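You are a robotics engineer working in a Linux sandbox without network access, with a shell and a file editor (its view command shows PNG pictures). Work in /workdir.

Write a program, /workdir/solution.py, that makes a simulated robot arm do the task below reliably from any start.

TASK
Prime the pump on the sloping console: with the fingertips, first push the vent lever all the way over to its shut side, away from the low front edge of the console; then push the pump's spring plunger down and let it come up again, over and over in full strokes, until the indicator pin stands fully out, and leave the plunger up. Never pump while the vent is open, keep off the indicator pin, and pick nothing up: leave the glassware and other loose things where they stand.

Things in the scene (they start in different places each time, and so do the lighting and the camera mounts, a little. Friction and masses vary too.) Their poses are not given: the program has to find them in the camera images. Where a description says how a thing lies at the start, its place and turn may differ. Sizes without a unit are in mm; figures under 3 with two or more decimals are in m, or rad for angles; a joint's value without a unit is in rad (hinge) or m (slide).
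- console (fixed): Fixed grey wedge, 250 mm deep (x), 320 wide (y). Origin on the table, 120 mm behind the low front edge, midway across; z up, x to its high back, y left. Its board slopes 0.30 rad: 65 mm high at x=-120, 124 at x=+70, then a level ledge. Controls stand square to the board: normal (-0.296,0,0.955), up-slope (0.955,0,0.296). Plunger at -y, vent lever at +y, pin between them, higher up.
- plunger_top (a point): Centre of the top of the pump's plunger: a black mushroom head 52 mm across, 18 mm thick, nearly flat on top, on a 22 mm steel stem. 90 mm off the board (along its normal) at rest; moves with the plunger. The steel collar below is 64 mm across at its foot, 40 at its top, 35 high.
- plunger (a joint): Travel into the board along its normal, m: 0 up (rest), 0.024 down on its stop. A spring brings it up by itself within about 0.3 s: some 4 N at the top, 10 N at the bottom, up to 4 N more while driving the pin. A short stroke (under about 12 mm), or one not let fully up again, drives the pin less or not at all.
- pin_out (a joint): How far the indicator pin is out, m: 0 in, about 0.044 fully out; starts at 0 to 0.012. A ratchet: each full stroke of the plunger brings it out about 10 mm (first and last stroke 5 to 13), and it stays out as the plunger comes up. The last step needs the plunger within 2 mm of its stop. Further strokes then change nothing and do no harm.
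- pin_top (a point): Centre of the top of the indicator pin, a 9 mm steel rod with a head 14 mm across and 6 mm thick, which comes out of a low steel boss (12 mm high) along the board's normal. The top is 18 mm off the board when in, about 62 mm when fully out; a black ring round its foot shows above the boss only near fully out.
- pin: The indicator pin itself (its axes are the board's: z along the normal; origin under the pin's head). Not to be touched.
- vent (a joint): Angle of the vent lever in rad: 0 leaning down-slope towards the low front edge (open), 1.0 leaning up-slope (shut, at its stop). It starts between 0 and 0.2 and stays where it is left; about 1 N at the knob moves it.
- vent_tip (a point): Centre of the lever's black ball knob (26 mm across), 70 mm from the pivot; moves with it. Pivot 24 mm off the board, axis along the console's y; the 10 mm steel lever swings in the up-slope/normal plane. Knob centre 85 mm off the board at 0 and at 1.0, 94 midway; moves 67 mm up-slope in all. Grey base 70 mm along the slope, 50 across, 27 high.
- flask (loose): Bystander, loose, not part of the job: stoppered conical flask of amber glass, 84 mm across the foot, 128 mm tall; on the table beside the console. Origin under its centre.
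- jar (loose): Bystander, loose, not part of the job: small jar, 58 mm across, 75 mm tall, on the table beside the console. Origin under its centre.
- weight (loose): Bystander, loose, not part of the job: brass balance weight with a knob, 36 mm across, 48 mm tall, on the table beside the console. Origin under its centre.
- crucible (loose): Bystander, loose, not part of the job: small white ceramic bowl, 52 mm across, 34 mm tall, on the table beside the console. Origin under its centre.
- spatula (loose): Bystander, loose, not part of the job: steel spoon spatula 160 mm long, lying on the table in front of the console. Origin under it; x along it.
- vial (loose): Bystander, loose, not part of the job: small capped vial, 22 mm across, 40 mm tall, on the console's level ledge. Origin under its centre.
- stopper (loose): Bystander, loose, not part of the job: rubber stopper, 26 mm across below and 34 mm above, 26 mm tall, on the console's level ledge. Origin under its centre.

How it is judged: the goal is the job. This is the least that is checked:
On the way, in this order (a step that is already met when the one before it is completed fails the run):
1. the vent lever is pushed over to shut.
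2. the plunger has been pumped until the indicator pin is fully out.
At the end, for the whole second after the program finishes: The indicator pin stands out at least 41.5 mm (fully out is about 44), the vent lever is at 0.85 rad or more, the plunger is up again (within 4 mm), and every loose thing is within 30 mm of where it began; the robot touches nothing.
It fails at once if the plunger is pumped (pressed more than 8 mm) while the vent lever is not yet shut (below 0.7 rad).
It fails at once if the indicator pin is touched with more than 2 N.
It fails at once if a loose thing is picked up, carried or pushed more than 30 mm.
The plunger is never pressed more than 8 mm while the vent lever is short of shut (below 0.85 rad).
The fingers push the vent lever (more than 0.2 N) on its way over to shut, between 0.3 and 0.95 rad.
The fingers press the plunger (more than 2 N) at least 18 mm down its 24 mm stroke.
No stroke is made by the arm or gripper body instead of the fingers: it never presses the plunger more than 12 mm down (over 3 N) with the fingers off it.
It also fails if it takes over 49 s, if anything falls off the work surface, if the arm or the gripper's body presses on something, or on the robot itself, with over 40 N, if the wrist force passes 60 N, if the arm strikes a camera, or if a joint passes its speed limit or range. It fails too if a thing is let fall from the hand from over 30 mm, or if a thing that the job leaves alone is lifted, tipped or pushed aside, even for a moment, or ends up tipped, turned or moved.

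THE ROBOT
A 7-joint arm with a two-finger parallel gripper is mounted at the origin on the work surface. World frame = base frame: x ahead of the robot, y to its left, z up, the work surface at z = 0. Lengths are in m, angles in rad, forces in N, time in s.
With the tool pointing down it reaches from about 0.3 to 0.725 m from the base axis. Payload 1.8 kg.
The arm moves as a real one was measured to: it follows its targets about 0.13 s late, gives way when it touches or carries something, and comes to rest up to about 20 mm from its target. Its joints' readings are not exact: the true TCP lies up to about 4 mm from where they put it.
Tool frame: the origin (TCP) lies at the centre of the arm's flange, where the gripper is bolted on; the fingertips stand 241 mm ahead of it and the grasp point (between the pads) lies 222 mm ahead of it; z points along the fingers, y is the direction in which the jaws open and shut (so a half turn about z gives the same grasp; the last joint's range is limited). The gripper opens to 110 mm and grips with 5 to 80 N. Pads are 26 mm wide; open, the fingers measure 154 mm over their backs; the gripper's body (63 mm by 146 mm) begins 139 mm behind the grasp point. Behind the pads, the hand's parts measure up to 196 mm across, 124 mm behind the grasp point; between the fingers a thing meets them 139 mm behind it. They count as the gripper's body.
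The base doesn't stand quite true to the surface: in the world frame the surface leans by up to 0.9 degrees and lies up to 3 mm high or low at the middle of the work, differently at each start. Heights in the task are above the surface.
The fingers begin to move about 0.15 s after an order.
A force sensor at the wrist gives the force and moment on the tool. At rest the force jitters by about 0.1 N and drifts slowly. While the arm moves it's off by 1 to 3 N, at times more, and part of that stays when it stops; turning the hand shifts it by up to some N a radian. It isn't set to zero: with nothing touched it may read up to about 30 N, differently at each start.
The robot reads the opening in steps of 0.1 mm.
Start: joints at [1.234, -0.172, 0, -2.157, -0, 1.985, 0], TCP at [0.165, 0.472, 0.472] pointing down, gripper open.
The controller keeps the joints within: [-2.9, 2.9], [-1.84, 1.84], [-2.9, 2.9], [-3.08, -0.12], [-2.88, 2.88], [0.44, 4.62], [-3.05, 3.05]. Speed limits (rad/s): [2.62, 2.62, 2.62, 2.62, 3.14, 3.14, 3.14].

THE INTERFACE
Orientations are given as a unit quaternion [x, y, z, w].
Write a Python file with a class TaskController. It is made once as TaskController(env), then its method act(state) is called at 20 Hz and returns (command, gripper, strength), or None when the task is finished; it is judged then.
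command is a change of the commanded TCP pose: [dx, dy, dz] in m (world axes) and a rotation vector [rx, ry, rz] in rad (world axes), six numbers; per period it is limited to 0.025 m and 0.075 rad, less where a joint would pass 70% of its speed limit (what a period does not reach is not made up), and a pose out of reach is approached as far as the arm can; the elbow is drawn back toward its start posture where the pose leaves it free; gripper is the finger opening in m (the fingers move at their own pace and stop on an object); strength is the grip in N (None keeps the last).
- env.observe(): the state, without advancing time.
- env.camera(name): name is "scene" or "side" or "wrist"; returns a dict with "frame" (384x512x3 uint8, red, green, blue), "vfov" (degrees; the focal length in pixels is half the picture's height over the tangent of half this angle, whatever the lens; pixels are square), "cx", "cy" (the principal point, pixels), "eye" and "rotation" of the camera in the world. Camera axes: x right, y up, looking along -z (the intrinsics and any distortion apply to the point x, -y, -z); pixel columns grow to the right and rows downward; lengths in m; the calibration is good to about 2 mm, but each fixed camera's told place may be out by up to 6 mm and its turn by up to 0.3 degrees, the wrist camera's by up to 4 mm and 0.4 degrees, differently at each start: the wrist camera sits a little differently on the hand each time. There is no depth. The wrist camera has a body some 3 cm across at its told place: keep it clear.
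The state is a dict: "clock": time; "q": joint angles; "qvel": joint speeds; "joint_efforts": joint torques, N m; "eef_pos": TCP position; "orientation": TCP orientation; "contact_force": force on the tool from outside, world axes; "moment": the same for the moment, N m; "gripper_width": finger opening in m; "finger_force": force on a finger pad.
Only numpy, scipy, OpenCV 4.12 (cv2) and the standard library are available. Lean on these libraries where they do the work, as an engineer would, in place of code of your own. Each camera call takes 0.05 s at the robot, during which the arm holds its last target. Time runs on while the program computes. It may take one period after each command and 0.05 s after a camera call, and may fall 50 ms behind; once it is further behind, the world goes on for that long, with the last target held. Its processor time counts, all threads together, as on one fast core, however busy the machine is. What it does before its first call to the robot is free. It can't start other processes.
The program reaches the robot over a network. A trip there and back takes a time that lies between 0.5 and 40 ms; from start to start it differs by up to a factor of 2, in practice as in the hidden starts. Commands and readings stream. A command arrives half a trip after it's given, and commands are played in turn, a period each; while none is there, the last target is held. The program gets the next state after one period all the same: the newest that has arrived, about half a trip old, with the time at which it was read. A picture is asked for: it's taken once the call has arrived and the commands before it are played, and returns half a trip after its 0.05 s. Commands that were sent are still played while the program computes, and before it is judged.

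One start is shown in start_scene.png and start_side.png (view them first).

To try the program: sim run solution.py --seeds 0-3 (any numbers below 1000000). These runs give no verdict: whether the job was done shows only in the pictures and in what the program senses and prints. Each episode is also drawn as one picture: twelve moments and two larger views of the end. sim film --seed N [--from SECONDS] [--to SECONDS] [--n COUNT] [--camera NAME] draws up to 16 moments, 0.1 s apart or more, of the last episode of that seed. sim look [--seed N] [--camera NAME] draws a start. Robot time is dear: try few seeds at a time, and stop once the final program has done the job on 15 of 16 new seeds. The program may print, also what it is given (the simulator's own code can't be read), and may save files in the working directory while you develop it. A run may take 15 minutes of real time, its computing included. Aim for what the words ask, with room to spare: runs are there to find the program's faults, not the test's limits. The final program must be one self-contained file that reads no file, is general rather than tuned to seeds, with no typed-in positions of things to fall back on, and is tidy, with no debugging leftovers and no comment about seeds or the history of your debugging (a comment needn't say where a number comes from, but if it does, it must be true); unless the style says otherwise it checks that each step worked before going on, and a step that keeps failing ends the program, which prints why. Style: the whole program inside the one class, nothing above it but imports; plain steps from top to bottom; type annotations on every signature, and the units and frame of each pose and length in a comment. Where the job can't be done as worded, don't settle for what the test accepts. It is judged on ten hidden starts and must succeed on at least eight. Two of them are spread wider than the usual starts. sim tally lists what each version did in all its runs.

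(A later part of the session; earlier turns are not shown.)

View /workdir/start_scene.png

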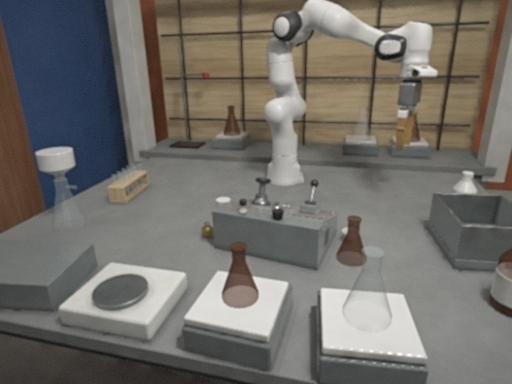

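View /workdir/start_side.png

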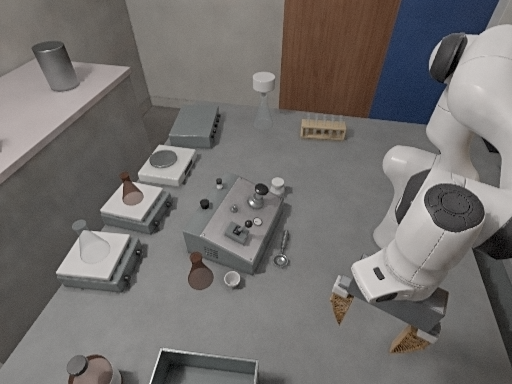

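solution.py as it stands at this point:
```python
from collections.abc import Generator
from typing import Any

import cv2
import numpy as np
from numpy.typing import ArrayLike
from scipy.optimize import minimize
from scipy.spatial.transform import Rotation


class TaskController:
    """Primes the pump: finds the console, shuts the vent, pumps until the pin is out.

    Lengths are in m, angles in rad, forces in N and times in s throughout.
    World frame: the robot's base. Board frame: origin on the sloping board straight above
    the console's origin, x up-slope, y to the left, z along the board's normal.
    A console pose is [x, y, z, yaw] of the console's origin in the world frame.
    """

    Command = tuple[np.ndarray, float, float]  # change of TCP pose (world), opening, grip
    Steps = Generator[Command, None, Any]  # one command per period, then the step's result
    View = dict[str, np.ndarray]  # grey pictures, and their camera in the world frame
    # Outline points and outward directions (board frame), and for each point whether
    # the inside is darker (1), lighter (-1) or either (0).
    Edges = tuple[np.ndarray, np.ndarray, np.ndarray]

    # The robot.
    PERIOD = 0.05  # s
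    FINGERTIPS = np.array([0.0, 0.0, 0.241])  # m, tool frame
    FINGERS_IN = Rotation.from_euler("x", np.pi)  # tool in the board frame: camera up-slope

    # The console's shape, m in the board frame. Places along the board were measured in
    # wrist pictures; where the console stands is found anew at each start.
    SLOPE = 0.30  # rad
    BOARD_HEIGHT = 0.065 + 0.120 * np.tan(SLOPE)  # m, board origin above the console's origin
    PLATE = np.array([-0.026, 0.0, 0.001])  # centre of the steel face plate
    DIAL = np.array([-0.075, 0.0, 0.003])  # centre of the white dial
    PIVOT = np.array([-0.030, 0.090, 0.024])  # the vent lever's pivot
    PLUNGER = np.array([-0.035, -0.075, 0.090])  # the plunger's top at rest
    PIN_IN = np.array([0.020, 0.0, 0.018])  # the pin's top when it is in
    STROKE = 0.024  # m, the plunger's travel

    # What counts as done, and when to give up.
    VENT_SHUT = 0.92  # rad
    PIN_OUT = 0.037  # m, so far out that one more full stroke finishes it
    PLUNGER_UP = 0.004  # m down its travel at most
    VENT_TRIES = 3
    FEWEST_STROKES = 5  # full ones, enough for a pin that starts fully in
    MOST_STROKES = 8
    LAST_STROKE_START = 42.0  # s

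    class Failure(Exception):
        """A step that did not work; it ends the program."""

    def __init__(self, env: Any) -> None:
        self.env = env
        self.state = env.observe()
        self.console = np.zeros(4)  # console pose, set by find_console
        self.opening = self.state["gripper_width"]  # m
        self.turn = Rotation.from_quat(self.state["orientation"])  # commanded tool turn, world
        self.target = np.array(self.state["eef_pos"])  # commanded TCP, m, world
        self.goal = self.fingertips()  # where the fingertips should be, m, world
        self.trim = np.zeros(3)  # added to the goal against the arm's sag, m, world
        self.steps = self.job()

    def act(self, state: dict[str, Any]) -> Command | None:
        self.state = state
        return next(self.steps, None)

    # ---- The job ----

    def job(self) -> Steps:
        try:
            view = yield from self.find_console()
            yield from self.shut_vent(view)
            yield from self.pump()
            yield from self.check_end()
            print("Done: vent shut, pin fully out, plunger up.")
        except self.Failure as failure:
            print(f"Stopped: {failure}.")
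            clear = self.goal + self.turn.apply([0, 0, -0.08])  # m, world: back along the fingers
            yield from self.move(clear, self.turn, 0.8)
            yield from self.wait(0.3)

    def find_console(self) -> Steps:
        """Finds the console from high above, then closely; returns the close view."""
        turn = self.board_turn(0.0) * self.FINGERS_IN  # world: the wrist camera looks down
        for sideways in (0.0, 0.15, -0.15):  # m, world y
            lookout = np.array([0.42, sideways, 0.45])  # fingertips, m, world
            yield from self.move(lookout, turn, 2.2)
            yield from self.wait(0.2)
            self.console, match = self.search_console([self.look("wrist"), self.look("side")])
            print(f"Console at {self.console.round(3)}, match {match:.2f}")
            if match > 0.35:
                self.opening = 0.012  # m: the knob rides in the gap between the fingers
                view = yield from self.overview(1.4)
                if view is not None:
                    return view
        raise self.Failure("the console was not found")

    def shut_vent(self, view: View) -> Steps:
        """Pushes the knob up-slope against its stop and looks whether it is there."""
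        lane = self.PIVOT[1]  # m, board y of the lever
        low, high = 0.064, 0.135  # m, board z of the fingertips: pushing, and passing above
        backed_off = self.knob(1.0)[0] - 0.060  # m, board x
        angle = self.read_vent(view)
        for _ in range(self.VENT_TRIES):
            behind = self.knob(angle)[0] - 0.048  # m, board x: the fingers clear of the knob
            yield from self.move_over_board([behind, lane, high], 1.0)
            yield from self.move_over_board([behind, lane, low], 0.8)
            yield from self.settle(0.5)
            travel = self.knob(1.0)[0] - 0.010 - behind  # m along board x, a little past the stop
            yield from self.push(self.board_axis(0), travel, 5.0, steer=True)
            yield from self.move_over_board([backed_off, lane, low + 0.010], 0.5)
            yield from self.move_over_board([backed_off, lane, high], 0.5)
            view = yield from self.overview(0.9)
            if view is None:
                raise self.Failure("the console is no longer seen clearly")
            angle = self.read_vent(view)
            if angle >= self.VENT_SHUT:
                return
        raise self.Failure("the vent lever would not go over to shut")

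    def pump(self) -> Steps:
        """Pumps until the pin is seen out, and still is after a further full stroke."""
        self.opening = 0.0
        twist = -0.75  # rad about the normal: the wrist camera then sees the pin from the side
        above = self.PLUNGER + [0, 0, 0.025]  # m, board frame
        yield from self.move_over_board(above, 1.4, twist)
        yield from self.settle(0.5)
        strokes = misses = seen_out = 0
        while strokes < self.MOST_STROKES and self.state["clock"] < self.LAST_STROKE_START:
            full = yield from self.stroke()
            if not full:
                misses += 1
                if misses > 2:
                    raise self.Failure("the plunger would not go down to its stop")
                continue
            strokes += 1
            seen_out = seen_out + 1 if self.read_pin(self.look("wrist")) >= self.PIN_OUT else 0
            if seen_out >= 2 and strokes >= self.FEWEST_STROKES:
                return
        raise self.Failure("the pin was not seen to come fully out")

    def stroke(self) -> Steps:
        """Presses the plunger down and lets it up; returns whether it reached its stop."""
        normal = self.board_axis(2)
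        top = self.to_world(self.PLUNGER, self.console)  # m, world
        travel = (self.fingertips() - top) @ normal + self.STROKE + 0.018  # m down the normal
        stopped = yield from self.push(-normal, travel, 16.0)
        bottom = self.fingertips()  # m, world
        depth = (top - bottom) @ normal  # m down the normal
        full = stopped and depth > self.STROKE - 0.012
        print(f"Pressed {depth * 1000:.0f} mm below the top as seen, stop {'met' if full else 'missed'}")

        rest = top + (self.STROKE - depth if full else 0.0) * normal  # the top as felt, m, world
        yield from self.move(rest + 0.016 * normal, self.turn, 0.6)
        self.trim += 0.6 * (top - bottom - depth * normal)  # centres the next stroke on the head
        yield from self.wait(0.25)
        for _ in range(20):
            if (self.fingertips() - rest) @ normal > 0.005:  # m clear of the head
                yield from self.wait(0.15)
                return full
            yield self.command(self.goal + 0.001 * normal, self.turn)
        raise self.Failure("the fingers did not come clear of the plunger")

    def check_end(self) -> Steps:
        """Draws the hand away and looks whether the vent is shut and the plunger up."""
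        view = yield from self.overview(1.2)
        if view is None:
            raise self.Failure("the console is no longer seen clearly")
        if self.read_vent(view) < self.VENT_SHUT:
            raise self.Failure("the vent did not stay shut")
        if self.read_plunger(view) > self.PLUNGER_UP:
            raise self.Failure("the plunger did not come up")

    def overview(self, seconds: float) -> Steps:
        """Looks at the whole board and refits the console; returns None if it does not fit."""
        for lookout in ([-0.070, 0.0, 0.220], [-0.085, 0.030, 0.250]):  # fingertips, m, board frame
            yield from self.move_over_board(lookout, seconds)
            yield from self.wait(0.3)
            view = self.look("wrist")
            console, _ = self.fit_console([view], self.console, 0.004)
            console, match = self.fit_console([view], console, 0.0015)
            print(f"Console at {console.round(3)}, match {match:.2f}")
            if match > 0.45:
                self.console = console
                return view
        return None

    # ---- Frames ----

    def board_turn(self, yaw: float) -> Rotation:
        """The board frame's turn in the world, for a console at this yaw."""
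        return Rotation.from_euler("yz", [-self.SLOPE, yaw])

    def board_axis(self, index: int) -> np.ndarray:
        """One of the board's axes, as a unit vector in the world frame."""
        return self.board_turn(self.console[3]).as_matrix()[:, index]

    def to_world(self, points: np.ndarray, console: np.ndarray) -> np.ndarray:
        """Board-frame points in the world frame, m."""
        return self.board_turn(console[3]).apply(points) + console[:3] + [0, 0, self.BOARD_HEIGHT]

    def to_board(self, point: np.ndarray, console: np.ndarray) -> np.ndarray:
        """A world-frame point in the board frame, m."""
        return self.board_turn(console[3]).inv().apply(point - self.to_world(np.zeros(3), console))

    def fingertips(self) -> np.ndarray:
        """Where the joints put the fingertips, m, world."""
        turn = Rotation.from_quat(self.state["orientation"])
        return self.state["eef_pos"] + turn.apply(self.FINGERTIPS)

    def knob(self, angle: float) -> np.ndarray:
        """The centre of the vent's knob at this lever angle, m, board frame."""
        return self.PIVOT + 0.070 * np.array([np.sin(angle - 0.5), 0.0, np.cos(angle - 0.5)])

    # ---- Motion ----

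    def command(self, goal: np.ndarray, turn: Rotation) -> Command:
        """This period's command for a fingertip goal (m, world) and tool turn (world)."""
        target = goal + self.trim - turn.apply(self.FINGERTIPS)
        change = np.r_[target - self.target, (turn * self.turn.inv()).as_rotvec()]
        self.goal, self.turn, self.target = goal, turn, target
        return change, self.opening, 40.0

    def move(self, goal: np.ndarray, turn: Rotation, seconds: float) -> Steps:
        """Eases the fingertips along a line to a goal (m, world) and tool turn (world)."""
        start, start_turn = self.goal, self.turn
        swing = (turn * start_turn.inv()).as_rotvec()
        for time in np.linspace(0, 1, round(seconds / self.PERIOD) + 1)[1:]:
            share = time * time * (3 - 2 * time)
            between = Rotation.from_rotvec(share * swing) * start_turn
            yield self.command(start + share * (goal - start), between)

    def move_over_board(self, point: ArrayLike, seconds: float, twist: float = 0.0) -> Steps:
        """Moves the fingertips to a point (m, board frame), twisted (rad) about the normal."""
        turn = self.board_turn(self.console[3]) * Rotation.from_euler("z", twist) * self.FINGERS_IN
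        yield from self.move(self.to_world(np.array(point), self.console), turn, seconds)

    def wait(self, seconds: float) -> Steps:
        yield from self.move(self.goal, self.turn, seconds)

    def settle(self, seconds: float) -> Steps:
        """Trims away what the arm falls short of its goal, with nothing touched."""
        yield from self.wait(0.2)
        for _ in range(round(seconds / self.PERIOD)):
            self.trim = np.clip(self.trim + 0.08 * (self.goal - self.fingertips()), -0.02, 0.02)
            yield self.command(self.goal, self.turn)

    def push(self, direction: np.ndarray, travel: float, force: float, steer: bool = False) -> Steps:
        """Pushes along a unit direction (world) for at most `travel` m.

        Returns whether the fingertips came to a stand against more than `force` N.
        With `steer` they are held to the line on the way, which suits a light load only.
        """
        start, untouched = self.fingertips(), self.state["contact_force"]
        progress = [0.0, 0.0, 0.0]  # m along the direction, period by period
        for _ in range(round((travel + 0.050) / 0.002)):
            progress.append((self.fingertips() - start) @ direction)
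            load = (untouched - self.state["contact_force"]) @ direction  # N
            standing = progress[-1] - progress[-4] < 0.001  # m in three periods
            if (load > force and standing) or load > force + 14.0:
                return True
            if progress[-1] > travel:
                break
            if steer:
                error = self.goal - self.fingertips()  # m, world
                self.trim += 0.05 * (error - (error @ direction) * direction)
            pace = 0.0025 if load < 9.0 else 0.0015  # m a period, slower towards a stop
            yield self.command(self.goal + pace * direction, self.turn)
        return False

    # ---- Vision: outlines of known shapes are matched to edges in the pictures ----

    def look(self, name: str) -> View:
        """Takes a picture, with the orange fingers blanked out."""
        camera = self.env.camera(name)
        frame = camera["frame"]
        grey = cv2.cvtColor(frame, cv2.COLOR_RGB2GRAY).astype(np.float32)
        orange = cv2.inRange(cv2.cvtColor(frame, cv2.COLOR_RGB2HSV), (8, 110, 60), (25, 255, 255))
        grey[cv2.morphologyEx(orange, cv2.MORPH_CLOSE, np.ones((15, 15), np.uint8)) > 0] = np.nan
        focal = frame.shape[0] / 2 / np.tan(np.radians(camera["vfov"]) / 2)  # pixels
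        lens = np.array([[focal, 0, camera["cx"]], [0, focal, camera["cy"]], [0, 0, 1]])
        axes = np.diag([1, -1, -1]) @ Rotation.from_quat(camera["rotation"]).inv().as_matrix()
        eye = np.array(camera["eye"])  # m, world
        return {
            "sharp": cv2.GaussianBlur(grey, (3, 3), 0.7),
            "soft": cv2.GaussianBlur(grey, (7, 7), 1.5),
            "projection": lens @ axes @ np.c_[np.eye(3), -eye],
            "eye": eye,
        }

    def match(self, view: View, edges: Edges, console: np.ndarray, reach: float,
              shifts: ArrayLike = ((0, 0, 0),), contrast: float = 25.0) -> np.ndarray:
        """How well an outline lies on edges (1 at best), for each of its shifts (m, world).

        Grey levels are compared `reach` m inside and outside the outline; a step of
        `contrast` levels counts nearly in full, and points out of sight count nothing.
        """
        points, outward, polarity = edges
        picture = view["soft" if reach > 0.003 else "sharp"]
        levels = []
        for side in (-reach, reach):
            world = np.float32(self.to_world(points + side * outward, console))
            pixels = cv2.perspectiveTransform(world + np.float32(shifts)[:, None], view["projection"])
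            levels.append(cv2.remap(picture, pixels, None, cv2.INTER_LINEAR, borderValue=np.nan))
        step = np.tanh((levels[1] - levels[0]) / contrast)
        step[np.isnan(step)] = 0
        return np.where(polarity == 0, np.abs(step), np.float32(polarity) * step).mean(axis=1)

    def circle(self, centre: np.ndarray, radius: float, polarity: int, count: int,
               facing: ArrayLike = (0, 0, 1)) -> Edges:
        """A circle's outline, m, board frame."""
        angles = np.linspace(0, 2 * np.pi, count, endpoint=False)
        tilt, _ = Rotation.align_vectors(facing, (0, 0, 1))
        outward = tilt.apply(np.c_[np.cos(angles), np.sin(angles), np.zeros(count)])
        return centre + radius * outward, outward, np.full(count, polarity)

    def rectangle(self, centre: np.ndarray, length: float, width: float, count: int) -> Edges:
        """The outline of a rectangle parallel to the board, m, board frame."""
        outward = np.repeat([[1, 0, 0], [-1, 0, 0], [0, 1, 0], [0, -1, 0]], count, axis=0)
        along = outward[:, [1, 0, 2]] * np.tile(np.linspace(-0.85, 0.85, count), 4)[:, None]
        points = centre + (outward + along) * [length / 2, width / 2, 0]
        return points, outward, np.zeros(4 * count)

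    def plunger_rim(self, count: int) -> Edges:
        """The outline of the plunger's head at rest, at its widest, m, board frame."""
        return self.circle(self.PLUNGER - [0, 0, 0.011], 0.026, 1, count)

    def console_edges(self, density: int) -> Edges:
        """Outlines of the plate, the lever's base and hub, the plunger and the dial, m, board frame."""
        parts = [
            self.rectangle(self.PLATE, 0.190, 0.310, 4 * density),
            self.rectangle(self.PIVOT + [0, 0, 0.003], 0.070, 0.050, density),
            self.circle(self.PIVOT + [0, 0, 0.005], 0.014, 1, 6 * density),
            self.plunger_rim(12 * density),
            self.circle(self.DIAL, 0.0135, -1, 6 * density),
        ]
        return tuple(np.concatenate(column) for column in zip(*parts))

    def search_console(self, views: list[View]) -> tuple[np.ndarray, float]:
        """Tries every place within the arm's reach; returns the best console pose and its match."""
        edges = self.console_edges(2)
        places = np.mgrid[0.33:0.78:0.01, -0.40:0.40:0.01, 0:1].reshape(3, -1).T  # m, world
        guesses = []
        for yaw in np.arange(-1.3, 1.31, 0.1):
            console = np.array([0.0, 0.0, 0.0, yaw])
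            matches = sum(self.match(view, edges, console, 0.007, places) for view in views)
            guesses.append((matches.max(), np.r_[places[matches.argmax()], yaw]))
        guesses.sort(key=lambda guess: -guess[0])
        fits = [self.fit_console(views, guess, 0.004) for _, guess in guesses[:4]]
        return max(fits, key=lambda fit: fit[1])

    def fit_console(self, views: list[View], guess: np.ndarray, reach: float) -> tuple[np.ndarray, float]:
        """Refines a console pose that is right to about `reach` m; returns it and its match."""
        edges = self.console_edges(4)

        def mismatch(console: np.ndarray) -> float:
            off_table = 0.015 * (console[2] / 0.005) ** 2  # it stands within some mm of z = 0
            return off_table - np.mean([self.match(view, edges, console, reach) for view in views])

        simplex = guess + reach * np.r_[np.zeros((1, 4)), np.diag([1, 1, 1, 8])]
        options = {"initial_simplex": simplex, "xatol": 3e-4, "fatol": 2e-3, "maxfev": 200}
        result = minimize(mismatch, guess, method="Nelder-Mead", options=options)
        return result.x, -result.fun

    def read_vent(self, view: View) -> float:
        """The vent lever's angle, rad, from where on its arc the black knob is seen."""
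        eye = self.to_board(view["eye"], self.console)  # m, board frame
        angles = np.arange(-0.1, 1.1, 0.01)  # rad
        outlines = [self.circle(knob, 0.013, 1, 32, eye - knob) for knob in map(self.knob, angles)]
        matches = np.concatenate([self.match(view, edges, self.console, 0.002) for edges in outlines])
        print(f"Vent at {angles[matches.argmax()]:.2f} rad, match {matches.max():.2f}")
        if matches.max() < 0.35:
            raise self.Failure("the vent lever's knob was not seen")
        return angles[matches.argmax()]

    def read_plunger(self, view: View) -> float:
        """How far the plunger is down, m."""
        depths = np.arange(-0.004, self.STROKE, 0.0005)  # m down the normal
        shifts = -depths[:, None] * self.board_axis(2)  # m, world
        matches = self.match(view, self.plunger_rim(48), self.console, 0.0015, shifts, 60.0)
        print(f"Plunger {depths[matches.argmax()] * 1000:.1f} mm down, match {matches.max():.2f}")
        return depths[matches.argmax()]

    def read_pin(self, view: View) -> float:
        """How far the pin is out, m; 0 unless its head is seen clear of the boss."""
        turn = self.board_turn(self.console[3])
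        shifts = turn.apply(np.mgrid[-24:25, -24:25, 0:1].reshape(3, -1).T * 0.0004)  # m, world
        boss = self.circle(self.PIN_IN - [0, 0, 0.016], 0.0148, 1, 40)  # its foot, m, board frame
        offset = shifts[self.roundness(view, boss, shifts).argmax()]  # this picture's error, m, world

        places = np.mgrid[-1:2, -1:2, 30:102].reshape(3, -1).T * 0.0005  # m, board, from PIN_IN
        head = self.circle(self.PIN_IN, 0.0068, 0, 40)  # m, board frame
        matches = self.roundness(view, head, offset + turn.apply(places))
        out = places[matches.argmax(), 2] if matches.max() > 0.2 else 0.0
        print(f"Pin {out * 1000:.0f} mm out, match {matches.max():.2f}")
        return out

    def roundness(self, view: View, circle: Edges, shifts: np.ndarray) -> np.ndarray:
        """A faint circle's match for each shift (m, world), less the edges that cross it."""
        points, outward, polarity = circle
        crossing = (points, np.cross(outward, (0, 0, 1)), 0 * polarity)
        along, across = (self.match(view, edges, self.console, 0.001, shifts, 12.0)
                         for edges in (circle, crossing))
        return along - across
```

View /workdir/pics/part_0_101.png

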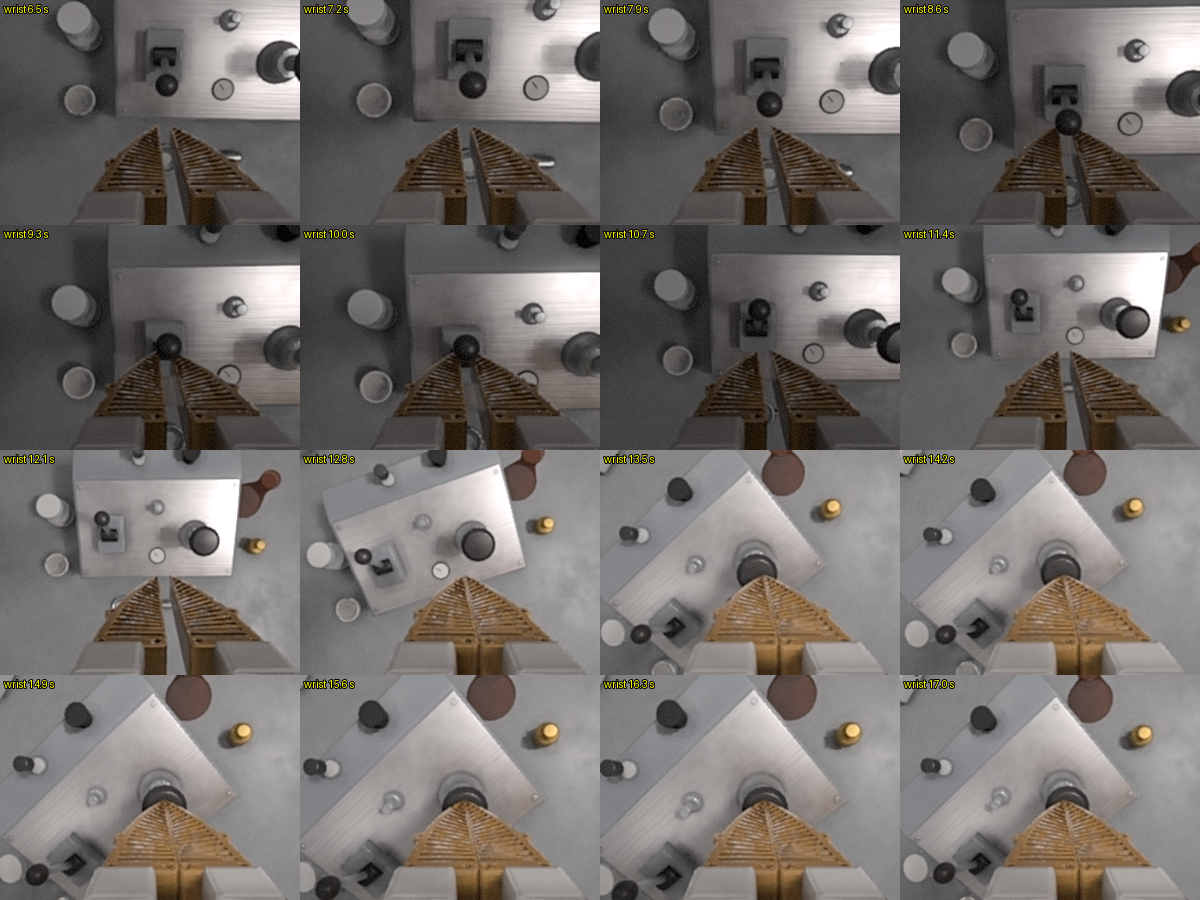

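```bash
cd /workdir; python3 - <<'E'
s=open('solution.py').read()
def rep(a,b):
    global s
    assert s.count(a)==1,a
    s=s.replace(a,b)
rep("self.STROKE + 0.018  #","self.STROKE + 0.022  #")
rep('''        matches = np.concatenate([self.match(view, edges, self.console, 0.002) for edges in outlines])
''','''        slack = np.linspace(-0.002, 0.002, 5)[:, None] * self.board_axis(1)  # m, world
        matches = np.array([self.match(view, edges, self.console, 0.002, slack).max() for edges in outlines])
''')
open('solution.py','w').write(s)
E
cat > sm.sh <<'E'
sed -E 's/ +peaks \(.*\): /  /; /printed:/d; s/Pressed ([0-9-]+) mm below the top as seen, stop/P\1/; s/, match / m/; s/ mm out//; s/^ +//' | paste -sd'|' | sed 's/|seed/\nseed/g'
E
sim run solution.py --seeds 200-207 | bash sm.sh
```

```text
seed 200: ran (30.06 s, 0.65 s of it while the program computed)|{'wrist_N': 21.69, 'joint_speed': 0.29}|Console at [ 0.627  0.001 -0.001 -0.01 ] m0.67|Console at [ 0.626 -0.002  0.001 -0.02 ] m0.77|Vent at 0.11 rad m0.99|Console at [ 0.626 -0.002  0.002 -0.019] m0.75|Vent at 1.00 rad m0.97|P24 met|Pin 19 m0.44|P24 met|Pin 31 m0.33|P24 met|Pin 38 m0.42|P24 met|Pin 44 m0.46|P24 met|Pin 45 m0.39|Console at [ 0.627 -0.002  0.001 -0.02 ] m0.75|Vent at 0.99 rad m0.98|Plunger -4.0 mm down m0.84|Done: vent shut, pin fully out, plunger up.
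seed 201: ran (30.16 s, 0.64 s of it while the program computed)|{'wrist_N': 22.11, 'joint_speed': 0.29}|Console at [ 0.614  0.072 -0.     0.071] m0.68|Console at [ 0.613  0.068 -0.     0.058] m0.80|Vent at 0.05 rad m0.99|Console at [0.614 0.068 0.    0.057] m0.79|Vent at 1.00 rad m0.89|P28 met|Pin 15 m0.38|P28 met|Pin 25 m0.30|P28 met|Pin 0 m0.20|P28 met|Pin 40 m0.28|P28 met|Pin 40 m0.29|Console at [ 0.614  0.068 -0.     0.06 ] m0.79|Vent at 1.00 rad m0.91|Plunger -1.5 mm down m0.85|Done: vent shut, pin fully out, plunger up.
seed 202: ran (30.23 s, 0.71 s of it while the program computed)|{'wrist_N': 24.44, 'joint_speed': 0.29}|Console at [ 0.549 -0.119 -0.    -0.385] m0.70|Console at [ 0.55  -0.121 -0.002 -0.388] m0.79|Vent at 0.11 rad m1.00|Console at [ 0.55  -0.121 -0.002 -0.389] m0.79|Vent at 1.02 rad m1.00|P27 met|Pin 25 m0.26|P27 met|Pin 0 m0.19|P27 met|Pin 46 m0.31|P27 met|Pin 46 m0.24|P27 met|Pin 46 m0.28|Console at [ 0.55  -0.121 -0.001 -0.391] m0.78|Vent at 1.01 rad m1.00|Plunger 0.5 mm down m0.73|Done: vent shut, pin fully out, plunger up.
seed 203: ran (30.46 s, 0.68 s of it while the program computed)|{'wrist_N': 21.66, 'joint_speed': 0.29}|Console at [0.625 0.052 0.004 0.231] m0.62|Console at [ 0.626  0.05  -0.     0.231] m0.81|Vent at 0.07 rad m0.99|Console at [ 0.627  0.05  -0.     0.231] m0.79|Vent at 1.01 rad m0.97|P22 met|Pin 16 m0.47|P22 met|Pin 32 m0.43|P22 met|Pin 42 m0.35|P22 met|Pin 43 m0.28|P22 met|Pin 48 m0.34|Console at [0.627 0.05  0.    0.23 ] m0.78|Vent at 1.01 rad m0.96|Plunger -1.0 mm down m0.80|Done: vent shut, pin fully out, plunger up.
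seed 204: ran (29.57 s, 0.53 s of it while the program computed)|{'wrist_N': 27.1, 'joint_speed': 0.29}|Console at [0.494 0.133 0.004 0.029] m0.61|Console at [0.493 0.132 0.002 0.034] m0.73|Vent at 0.12 rad m0.96|Console at [0.493 0.131 0.001 0.034] m0.74|Vent at 1.02 rad m0.99|P25 met|Pin 23 m0.43|P25 met|Pin 33 m0.42|P25 met|Pin 45 m0.49|P25 met|Pin 42 m0.46|P25 met|Pin 42 m0.51|Console at [0.493 0.131 0.001 0.031] m0.74|Vent at 1.01 rad m1.00|Plunger -3.5 mm down m0.74|Done: vent shut, pin fully out, plunger up.
seed 205: ran (30.24 s, 0.62 s of it while the program computed)|{'wrist_N': 21.96, 'joint_speed': 0.29}|Console at [ 0.647  0.033  0.003 -0.257] m0.75|Console at [ 0.647  0.031  0.003 -0.25 ] m0.77|Vent at 0.14 rad m0.97|Console at [ 0.647  0.03   0.003 -0.253] m0.75|Vent at 1.02 rad m1.00|P27 met|Pin 22 m0.51|P27 met|Pin 34 m0.45|P27 met|Pin 38 m0.47|P27 met|Pin 46 m0.49|P27 met|Pin 46 m0.48|Console at [ 0.647  0.03   0.002 -0.252] m0.76|Vent at 1.02 rad m1.00|Plunger -2.5 mm down m0.78|Done: vent shut, pin fully out, plunger up.
seed 206: ran (30.13 s, 0.64 s of it while the program computed)|{'wrist_N': 24.84, 'joint_speed': 0.29}|Console at [ 0.535  0.02   0.002 -0.057] m0.61|Console at [ 0.537  0.02  -0.003 -0.065] m0.76|Vent at 0.02 rad m0.96|Console at [ 0.537  0.02  -0.002 -0.067] m0.75|Vent at 0.99 rad m0.93|P26 met|Pin 19 m0.52|P26 met|Pin 28 m0.45|P26 met|Pin 38 m0.50|P26 met|Pin 44 m0.44|P26 met|Pin 42 m0.52|Console at [ 0.537  0.02  -0.002 -0.064] m0.76|Vent at 0.99 rad m0.93|Plunger -2.0 mm down m0.77|Done: vent shut, pin fully out, plunger up.
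seed 207: ran (30.06 s, 0.62 s of it while the program computed)|{'wrist_N': 22.01, 'joint_speed': 0.29}|Console at [ 0.622  0.069  0.002 -0.046] m0.76|Console at [ 0.62   0.066  0.004 -0.048] m0.77|Vent at 0.15 rad m0.98|Console at [ 0.621  0.066  0.004 -0.049] m0.76|Vent at 1.03 rad m1.00|P27 met|Pin 22 m0.40|P27 met|Pin 31 m0.29|P27 met|Pin 41 m0.34|P27 met|Pin 42 m0.36|P27 met|Pin 42 m0.32|Console at [ 0.621  0.066  0.004 -0.049] m0.78|Vent at 1.03 rad m1.00|Plunger -3.5 mm down m0.84|Done: vent shut, pin fully out, plunger up.
seed 200 drawn, picture: /workdir/pics/film_23_200.png
seed 201 drawn, picture: /workdir/pics/film_23_201.png
seed 202 drawn, picture: /workdir/pics/film_23_202.png
seed 203 drawn, picture: /workdir/pics/film_23_203.png
seed 204 drawn, picture: /workdir/pics/film_23_204.png
seed 205 drawn, picture: /workdir/pics/film_23_205.png
seed 206 drawn, picture: /workdir/pics/film_23_206.png
seed 207 drawn, picture: /workdir/pics/film_23_207.png|8 run
```

```bash
cd /workdir; sim run solution.py --seeds 208-215 | bash sm.sh; python3 -c "
import cv2,glob,numpy as np
im=[cv2.resize(cv2.imread(glob.glob(f'pics/film_*_{s}.png')[0])[790:1010,780:1020],(480,440),interpolation=cv2.INTER_CUBIC) for s in range(200,216)]
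cv2.imwrite('m.png',np.vstack([np.hstack(im[i:i+4]) for i in range(0,16,4)]))"; sim tally
```

View /workdir/m.png

```text
seed 208: ran (30.33 s, 0.61 s of it while the program computed)|{'wrist_N': 21.2, 'joint_speed': 0.29}|Console at [ 0.67   0.071  0.003 -0.229] m0.70|Console at [ 0.667  0.067  0.004 -0.238] m0.77|Vent at 0.13 rad m0.99|Console at [ 0.667  0.067  0.004 -0.238] m0.73|Vent at 1.02 rad m0.98|P29 met|Pin 16 m0.39|P29 met|Pin 26 m0.27|P29 met|Pin 33 m0.29|P29 met|Pin 42 m0.36|P29 met|Pin 44 m0.35|Console at [ 0.667  0.067  0.004 -0.237] m0.75|Vent at 1.02 rad m0.98|Plunger -0.5 mm down m0.84|Done: vent shut, pin fully out, plunger up.
seed 209: ran (30.12 s, 0.63 s of it while the program computed)|{'wrist_N': 22.62, 'joint_speed': 0.29}|Console at [ 0.604  0.028  0.006 -0.086] m0.67|Console at [ 0.605  0.028  0.003 -0.08 ] m0.75|Vent at 0.13 rad m0.98|Console at [ 0.604  0.028  0.002 -0.064] m0.72|Vent at 1.05 rad m1.00|P26 met|Pin 15 m0.44|P26 met|Pin 27 m0.44|P26 met|Pin 38 m0.47|P27 met|Pin 48 m0.45|P26 met|Pin 46 m0.42|Console at [ 0.604  0.028  0.002 -0.066] m0.74|Vent at 1.04 rad m1.00|Plunger -2.5 mm down m0.80|Done: vent shut, pin fully out, plunger up.
seed 210: ran (30.32 s, 0.6 s of it while the program computed)|{'wrist_N': 24.74, 'joint_speed': 0.29}|Console at [ 0.547 -0.024  0.002 -0.016] m0.63|Console at [ 0.547 -0.025 -0.    -0.008] m0.81|Vent at 0.10 rad m0.97|Console at [ 0.548 -0.026 -0.001 -0.013] m0.80|Vent at 1.00 rad m1.00|P25 met|Pin 16 m0.42|P25 met|Pin 28 m0.44|P25 met|Pin 34 m0.40|P25 met|Pin 46 m0.44|P25 met|Pin 44 m0.38|Console at [ 0.548 -0.025 -0.    -0.013] m0.80|Vent at 1.00 rad m1.00|Plunger -2.5 mm down m0.79|Done: vent shut, pin fully out, plunger up.
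seed 211: ran (29.92 s, 0.56 s of it while the program computed)|{'wrist_N': 25.69, 'joint_speed': 0.29}|Console at [ 0.549  0.103  0.003 -0.133] m0.75|Console at [ 0.55   0.1    0.001 -0.13 ] m0.77|Vent at 0.03 rad m0.98|Console at [ 0.55   0.1    0.001 -0.129] m0.75|Vent at 1.03 rad m0.99|P27 met|Pin 24 m0.47|P28 met|Pin 34 m0.44|P28 met|Pin 44 m0.39|P28 met|Pin 44 m0.41|P28 met|Pin 42 m0.41|Console at [ 0.55   0.1    0.001 -0.129] m0.78|Vent at 1.03 rad m0.98|Plunger -3.0 mm down m0.81|Done: vent shut, pin fully out, plunger up.
seed 212: ran (30.73 s, 0.65 s of it while the program computed)|{'wrist_N': 21.73, 'joint_speed': 0.29}|Console at [ 0.536 -0.085  0.001  0.386] m0.53|Console at [ 0.538 -0.089  0.004  0.382] m0.71|Vent at 0.04 rad m0.98|Console at [ 0.538 -0.089  0.004  0.384] m0.71|Vent at 0.99 rad m0.99|P26 met|Pin 16 m0.46|P26 met|Pin 26 m0.44|P26 met|Pin 36 m0.43|P26 met|Pin 43 m0.33|P26 met|Pin 49 m0.33|Console at [ 0.539 -0.089  0.004  0.382] m0.71|Vent at 0.99 rad m0.99|Plunger 1.5 mm down m0.75|Done: vent shut, pin fully out, plunger up.
seed 213: ran (30.22 s, 0.62 s of it while the program computed)|{'wrist_N': 26.91, 'joint_speed': 0.29}|Console at [0.486 0.047 0.007 0.1  ] m0.51|Console at [0.485 0.047 0.005 0.093] m0.67|Vent at 0.12 rad m0.95|Console at [0.485 0.047 0.005 0.093] m0.67|Vent at 0.98 rad m0.99|P31 met|Pin 15 m0.47|P31 met|Pin 27 m0.41|P31 met|Pin 30 m0.41|P31 met|Pin 37 m0.41|P31 met|Pin 37 m0.44|Console at [0.486 0.047 0.005 0.093] m0.68|Vent at 0.98 rad m0.99|Plunger 2.0 mm down m0.69|Done: vent shut, pin fully out, plunger up.
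seed 214: ran (30.42 s, 0.66 s of it while the program computed)|{'wrist_N': 22.03, 'joint_speed': 0.29}|Console at [0.541 0.053 0.001 0.52 ] m0.60|Console at [0.543 0.052 0.002 0.531] m0.76|Vent at -0.02 rad m0.99|Console at [0.543 0.052 0.003 0.531] m0.74|Vent at 1.00 rad m0.95|P27 met|Pin 24 m0.38|P27 met|Pin 35 m0.25|P27 met|Pin 43 m0.27|P27 met|Pin 43 m0.24|P27 met|Pin 44 m0.25|Console at [0.544 0.051 0.003 0.529] m0.73|Vent at 0.99 rad m0.95|Plunger -1.5 mm down m0.79|Done: vent shut, pin fully out, plunger up.
seed 215: ran (30.03 s, 0.59 s of it while the program computed)|{'wrist_N': 25.65, 'joint_speed': 0.29}|Console at [ 0.528  0.007  0.001 -0.226] m0.54|Console at [ 0.529  0.005 -0.001 -0.223] m0.79|Vent at 0.03 rad m0.99|Console at [ 0.529  0.004 -0.002 -0.223] m0.79|Vent at 1.04 rad m1.00|P24 met|Pin 18 m0.45|P24 met|Pin 27 m0.47|P24 met|Pin 38 m0.44|P24 met|Pin 49 m0.38|P24 met|Pin 48 m0.44|Console at [ 0.529  0.004 -0.002 -0.231] m0.81|Vent at 1.02 rad m1.00|Plunger 1.5 mm down m0.76|Done: vent shut, pin fully out, plunger up.
seed 208 drawn, picture: /workdir/pics/film_31_208.png
seed 209 drawn, picture: /workdir/pics/film_31_209.png
seed 210 drawn, picture: /workdir/pics/film_31_210.png
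seed 211 drawn, picture: /workdir/pics/film_31_211.png
seed 212 drawn, picture: /workdir/pics/film_31_212.png
seed 213 drawn, picture: /workdir/pics/film_31_213.png
seed 214 drawn, picture: /workdir/pics/film_31_214.png
seed 215 drawn, picture: /workdir/pics/film_31_215.png|8 run
version 1, probe.py: 1 runs, on seeds 0; peak wrist force 1 N, highest fall 0 mm, largest shift of a thing to be left alone 0 mm
version 2, probe.py: 6 runs, on seeds 4,8,11,14,16,19; peak wrist force 2 N, highest fall 0 mm, largest shift of a thing to be left alone 0 mm
version 3, dev.py: 1 runs, on seeds 8; peak wrist force 24 N, highest fall 0 mm, largest shift of a thing to be left alone 0 mm
version 4, dev.py: 3 runs, on seeds 11,16,19; peak wrist force 31 N, highest fall 0 mm, largest shift of a thing to be left alone 0 mm
version 5, solution.py: 4 runs, on seeds 100-103; peak wrist force 27 N, highest fall 0 mm, largest shift of a thing to be left alone 0 mm
version 6, solution.py as it stands: 16 runs, on seeds 200-215; peak wrist force 27 N, highest fall 0 mm, largest shift of a thing to be left alone 0 mm
```

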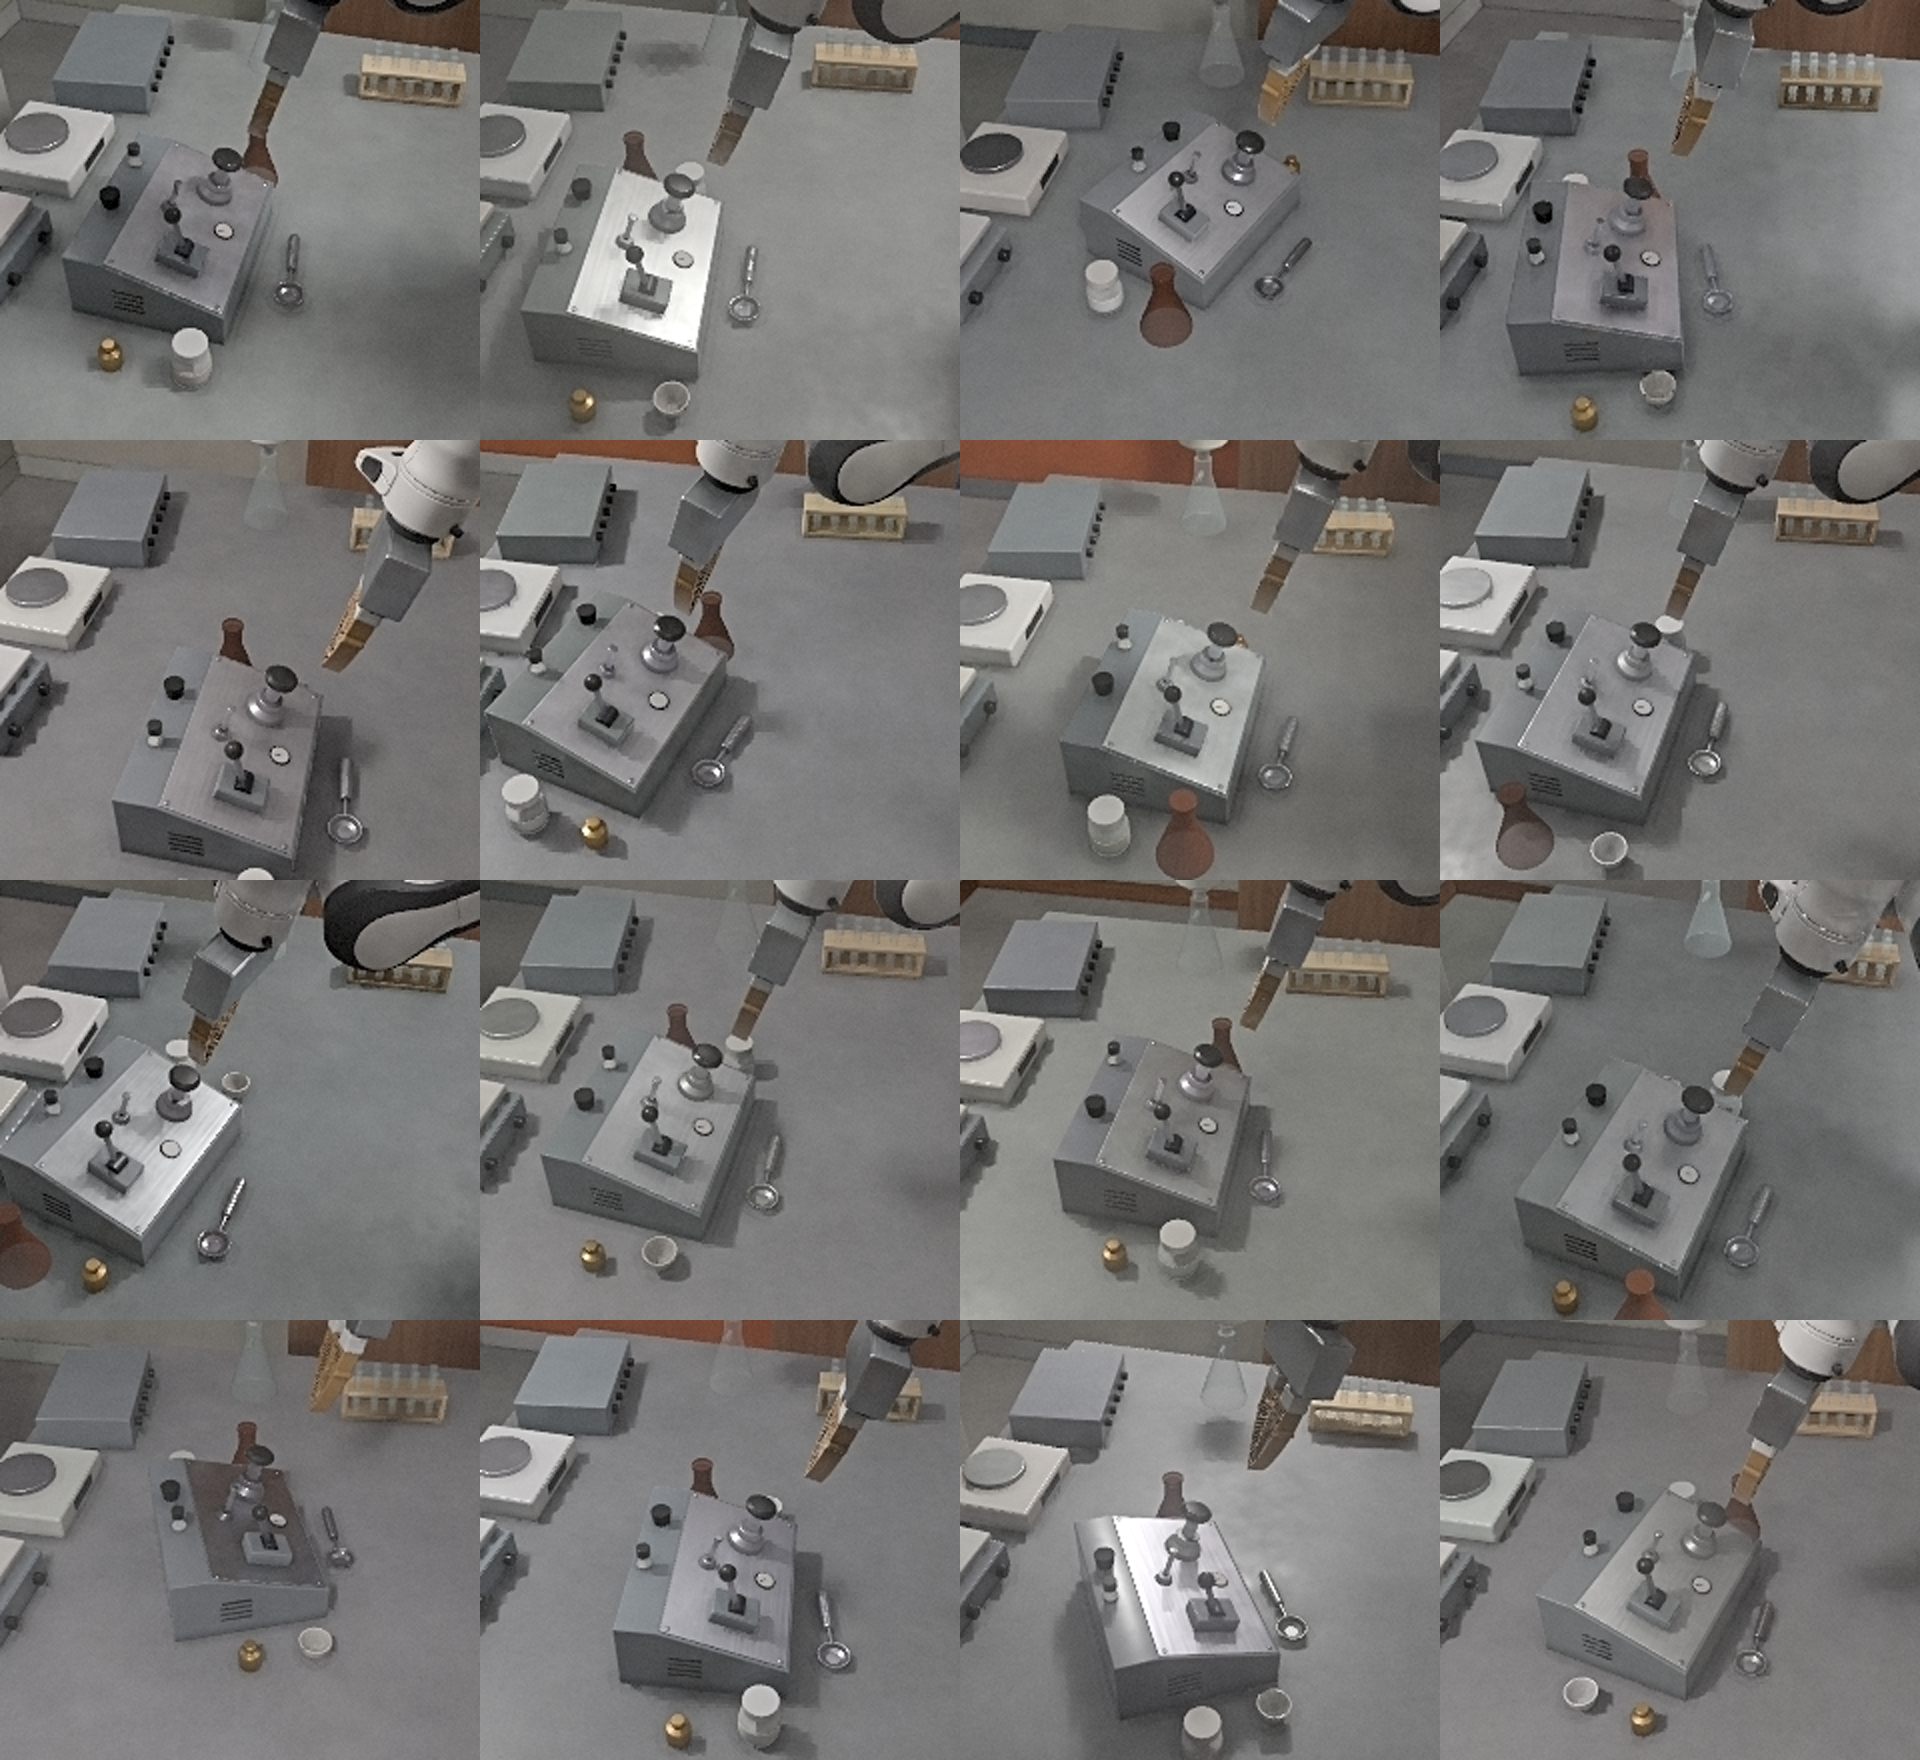

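```bash
cd /workdir; for t in 19.7 22.6 25.5 28.3; do sim film --seed 213 --from $t --to $t --n 1 --camera wrist; done; ls -t pics | head -4; python3 -c "
import cv2,glob,numpy as np,os
fs=sorted(glob.glob('pics/part_*_213.png'),key=os.path.getmtime)
ims=[cv2.imread(f) for f in fs]; print([i.shape for i in ims])
out=[]
for i in ims:
    h=i.shape[0]; w=int(h*4/3); out.append(cv2.resize(i[int(.42*h):int(.72*h),int(.2*w):int(.43*w)],(480,480),interpolation=cv2.INTER_CUBIC))
cv2.imwrite('m.png',np.hstack(out))"
```

View /workdir/m.png

```text
picture: /workdir/pics/part_1_213.png
picture: /workdir/pics/part_2_213.png
picture: /workdir/pics/part_3_213.png
picture: /workdir/pics/part_4_213.png
part_4_213.png
part_3_213.png
part_2_213.png
part_1_213.png
[(450, 1200, 3), (450, 1200, 3), (450, 1200, 3), (450, 1200, 3)]
```

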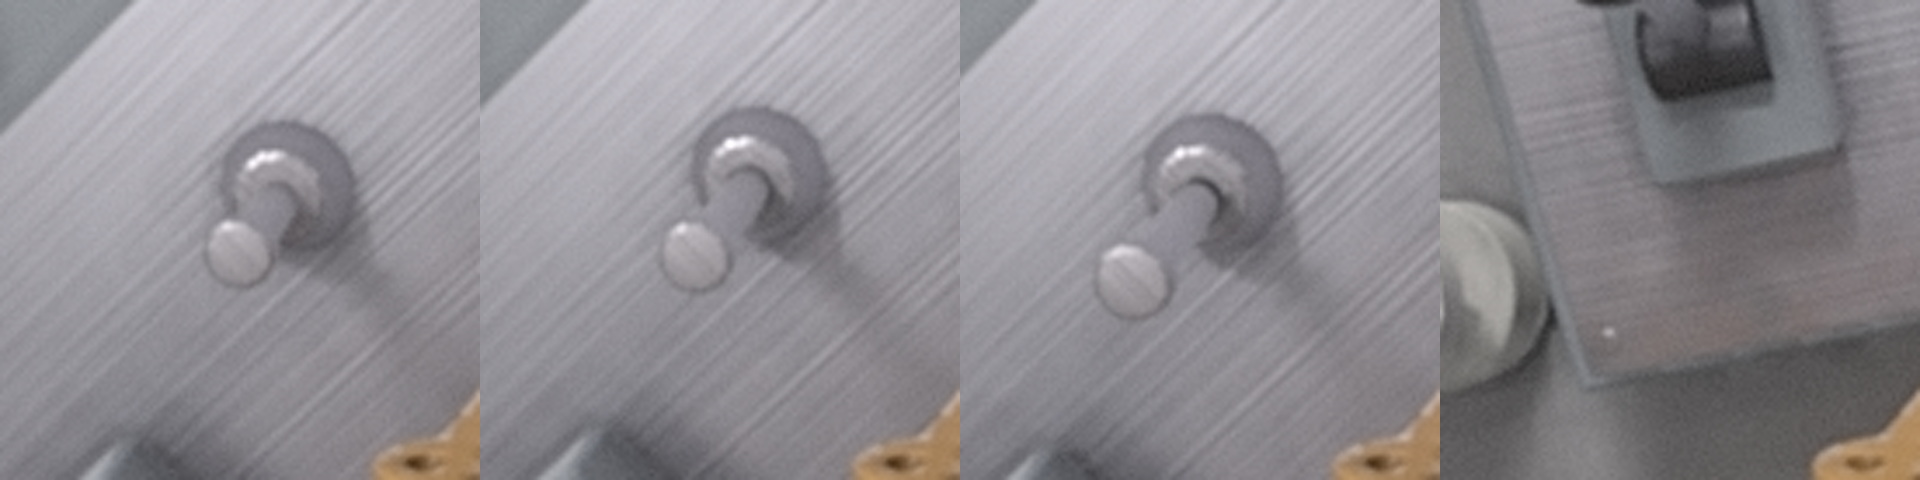

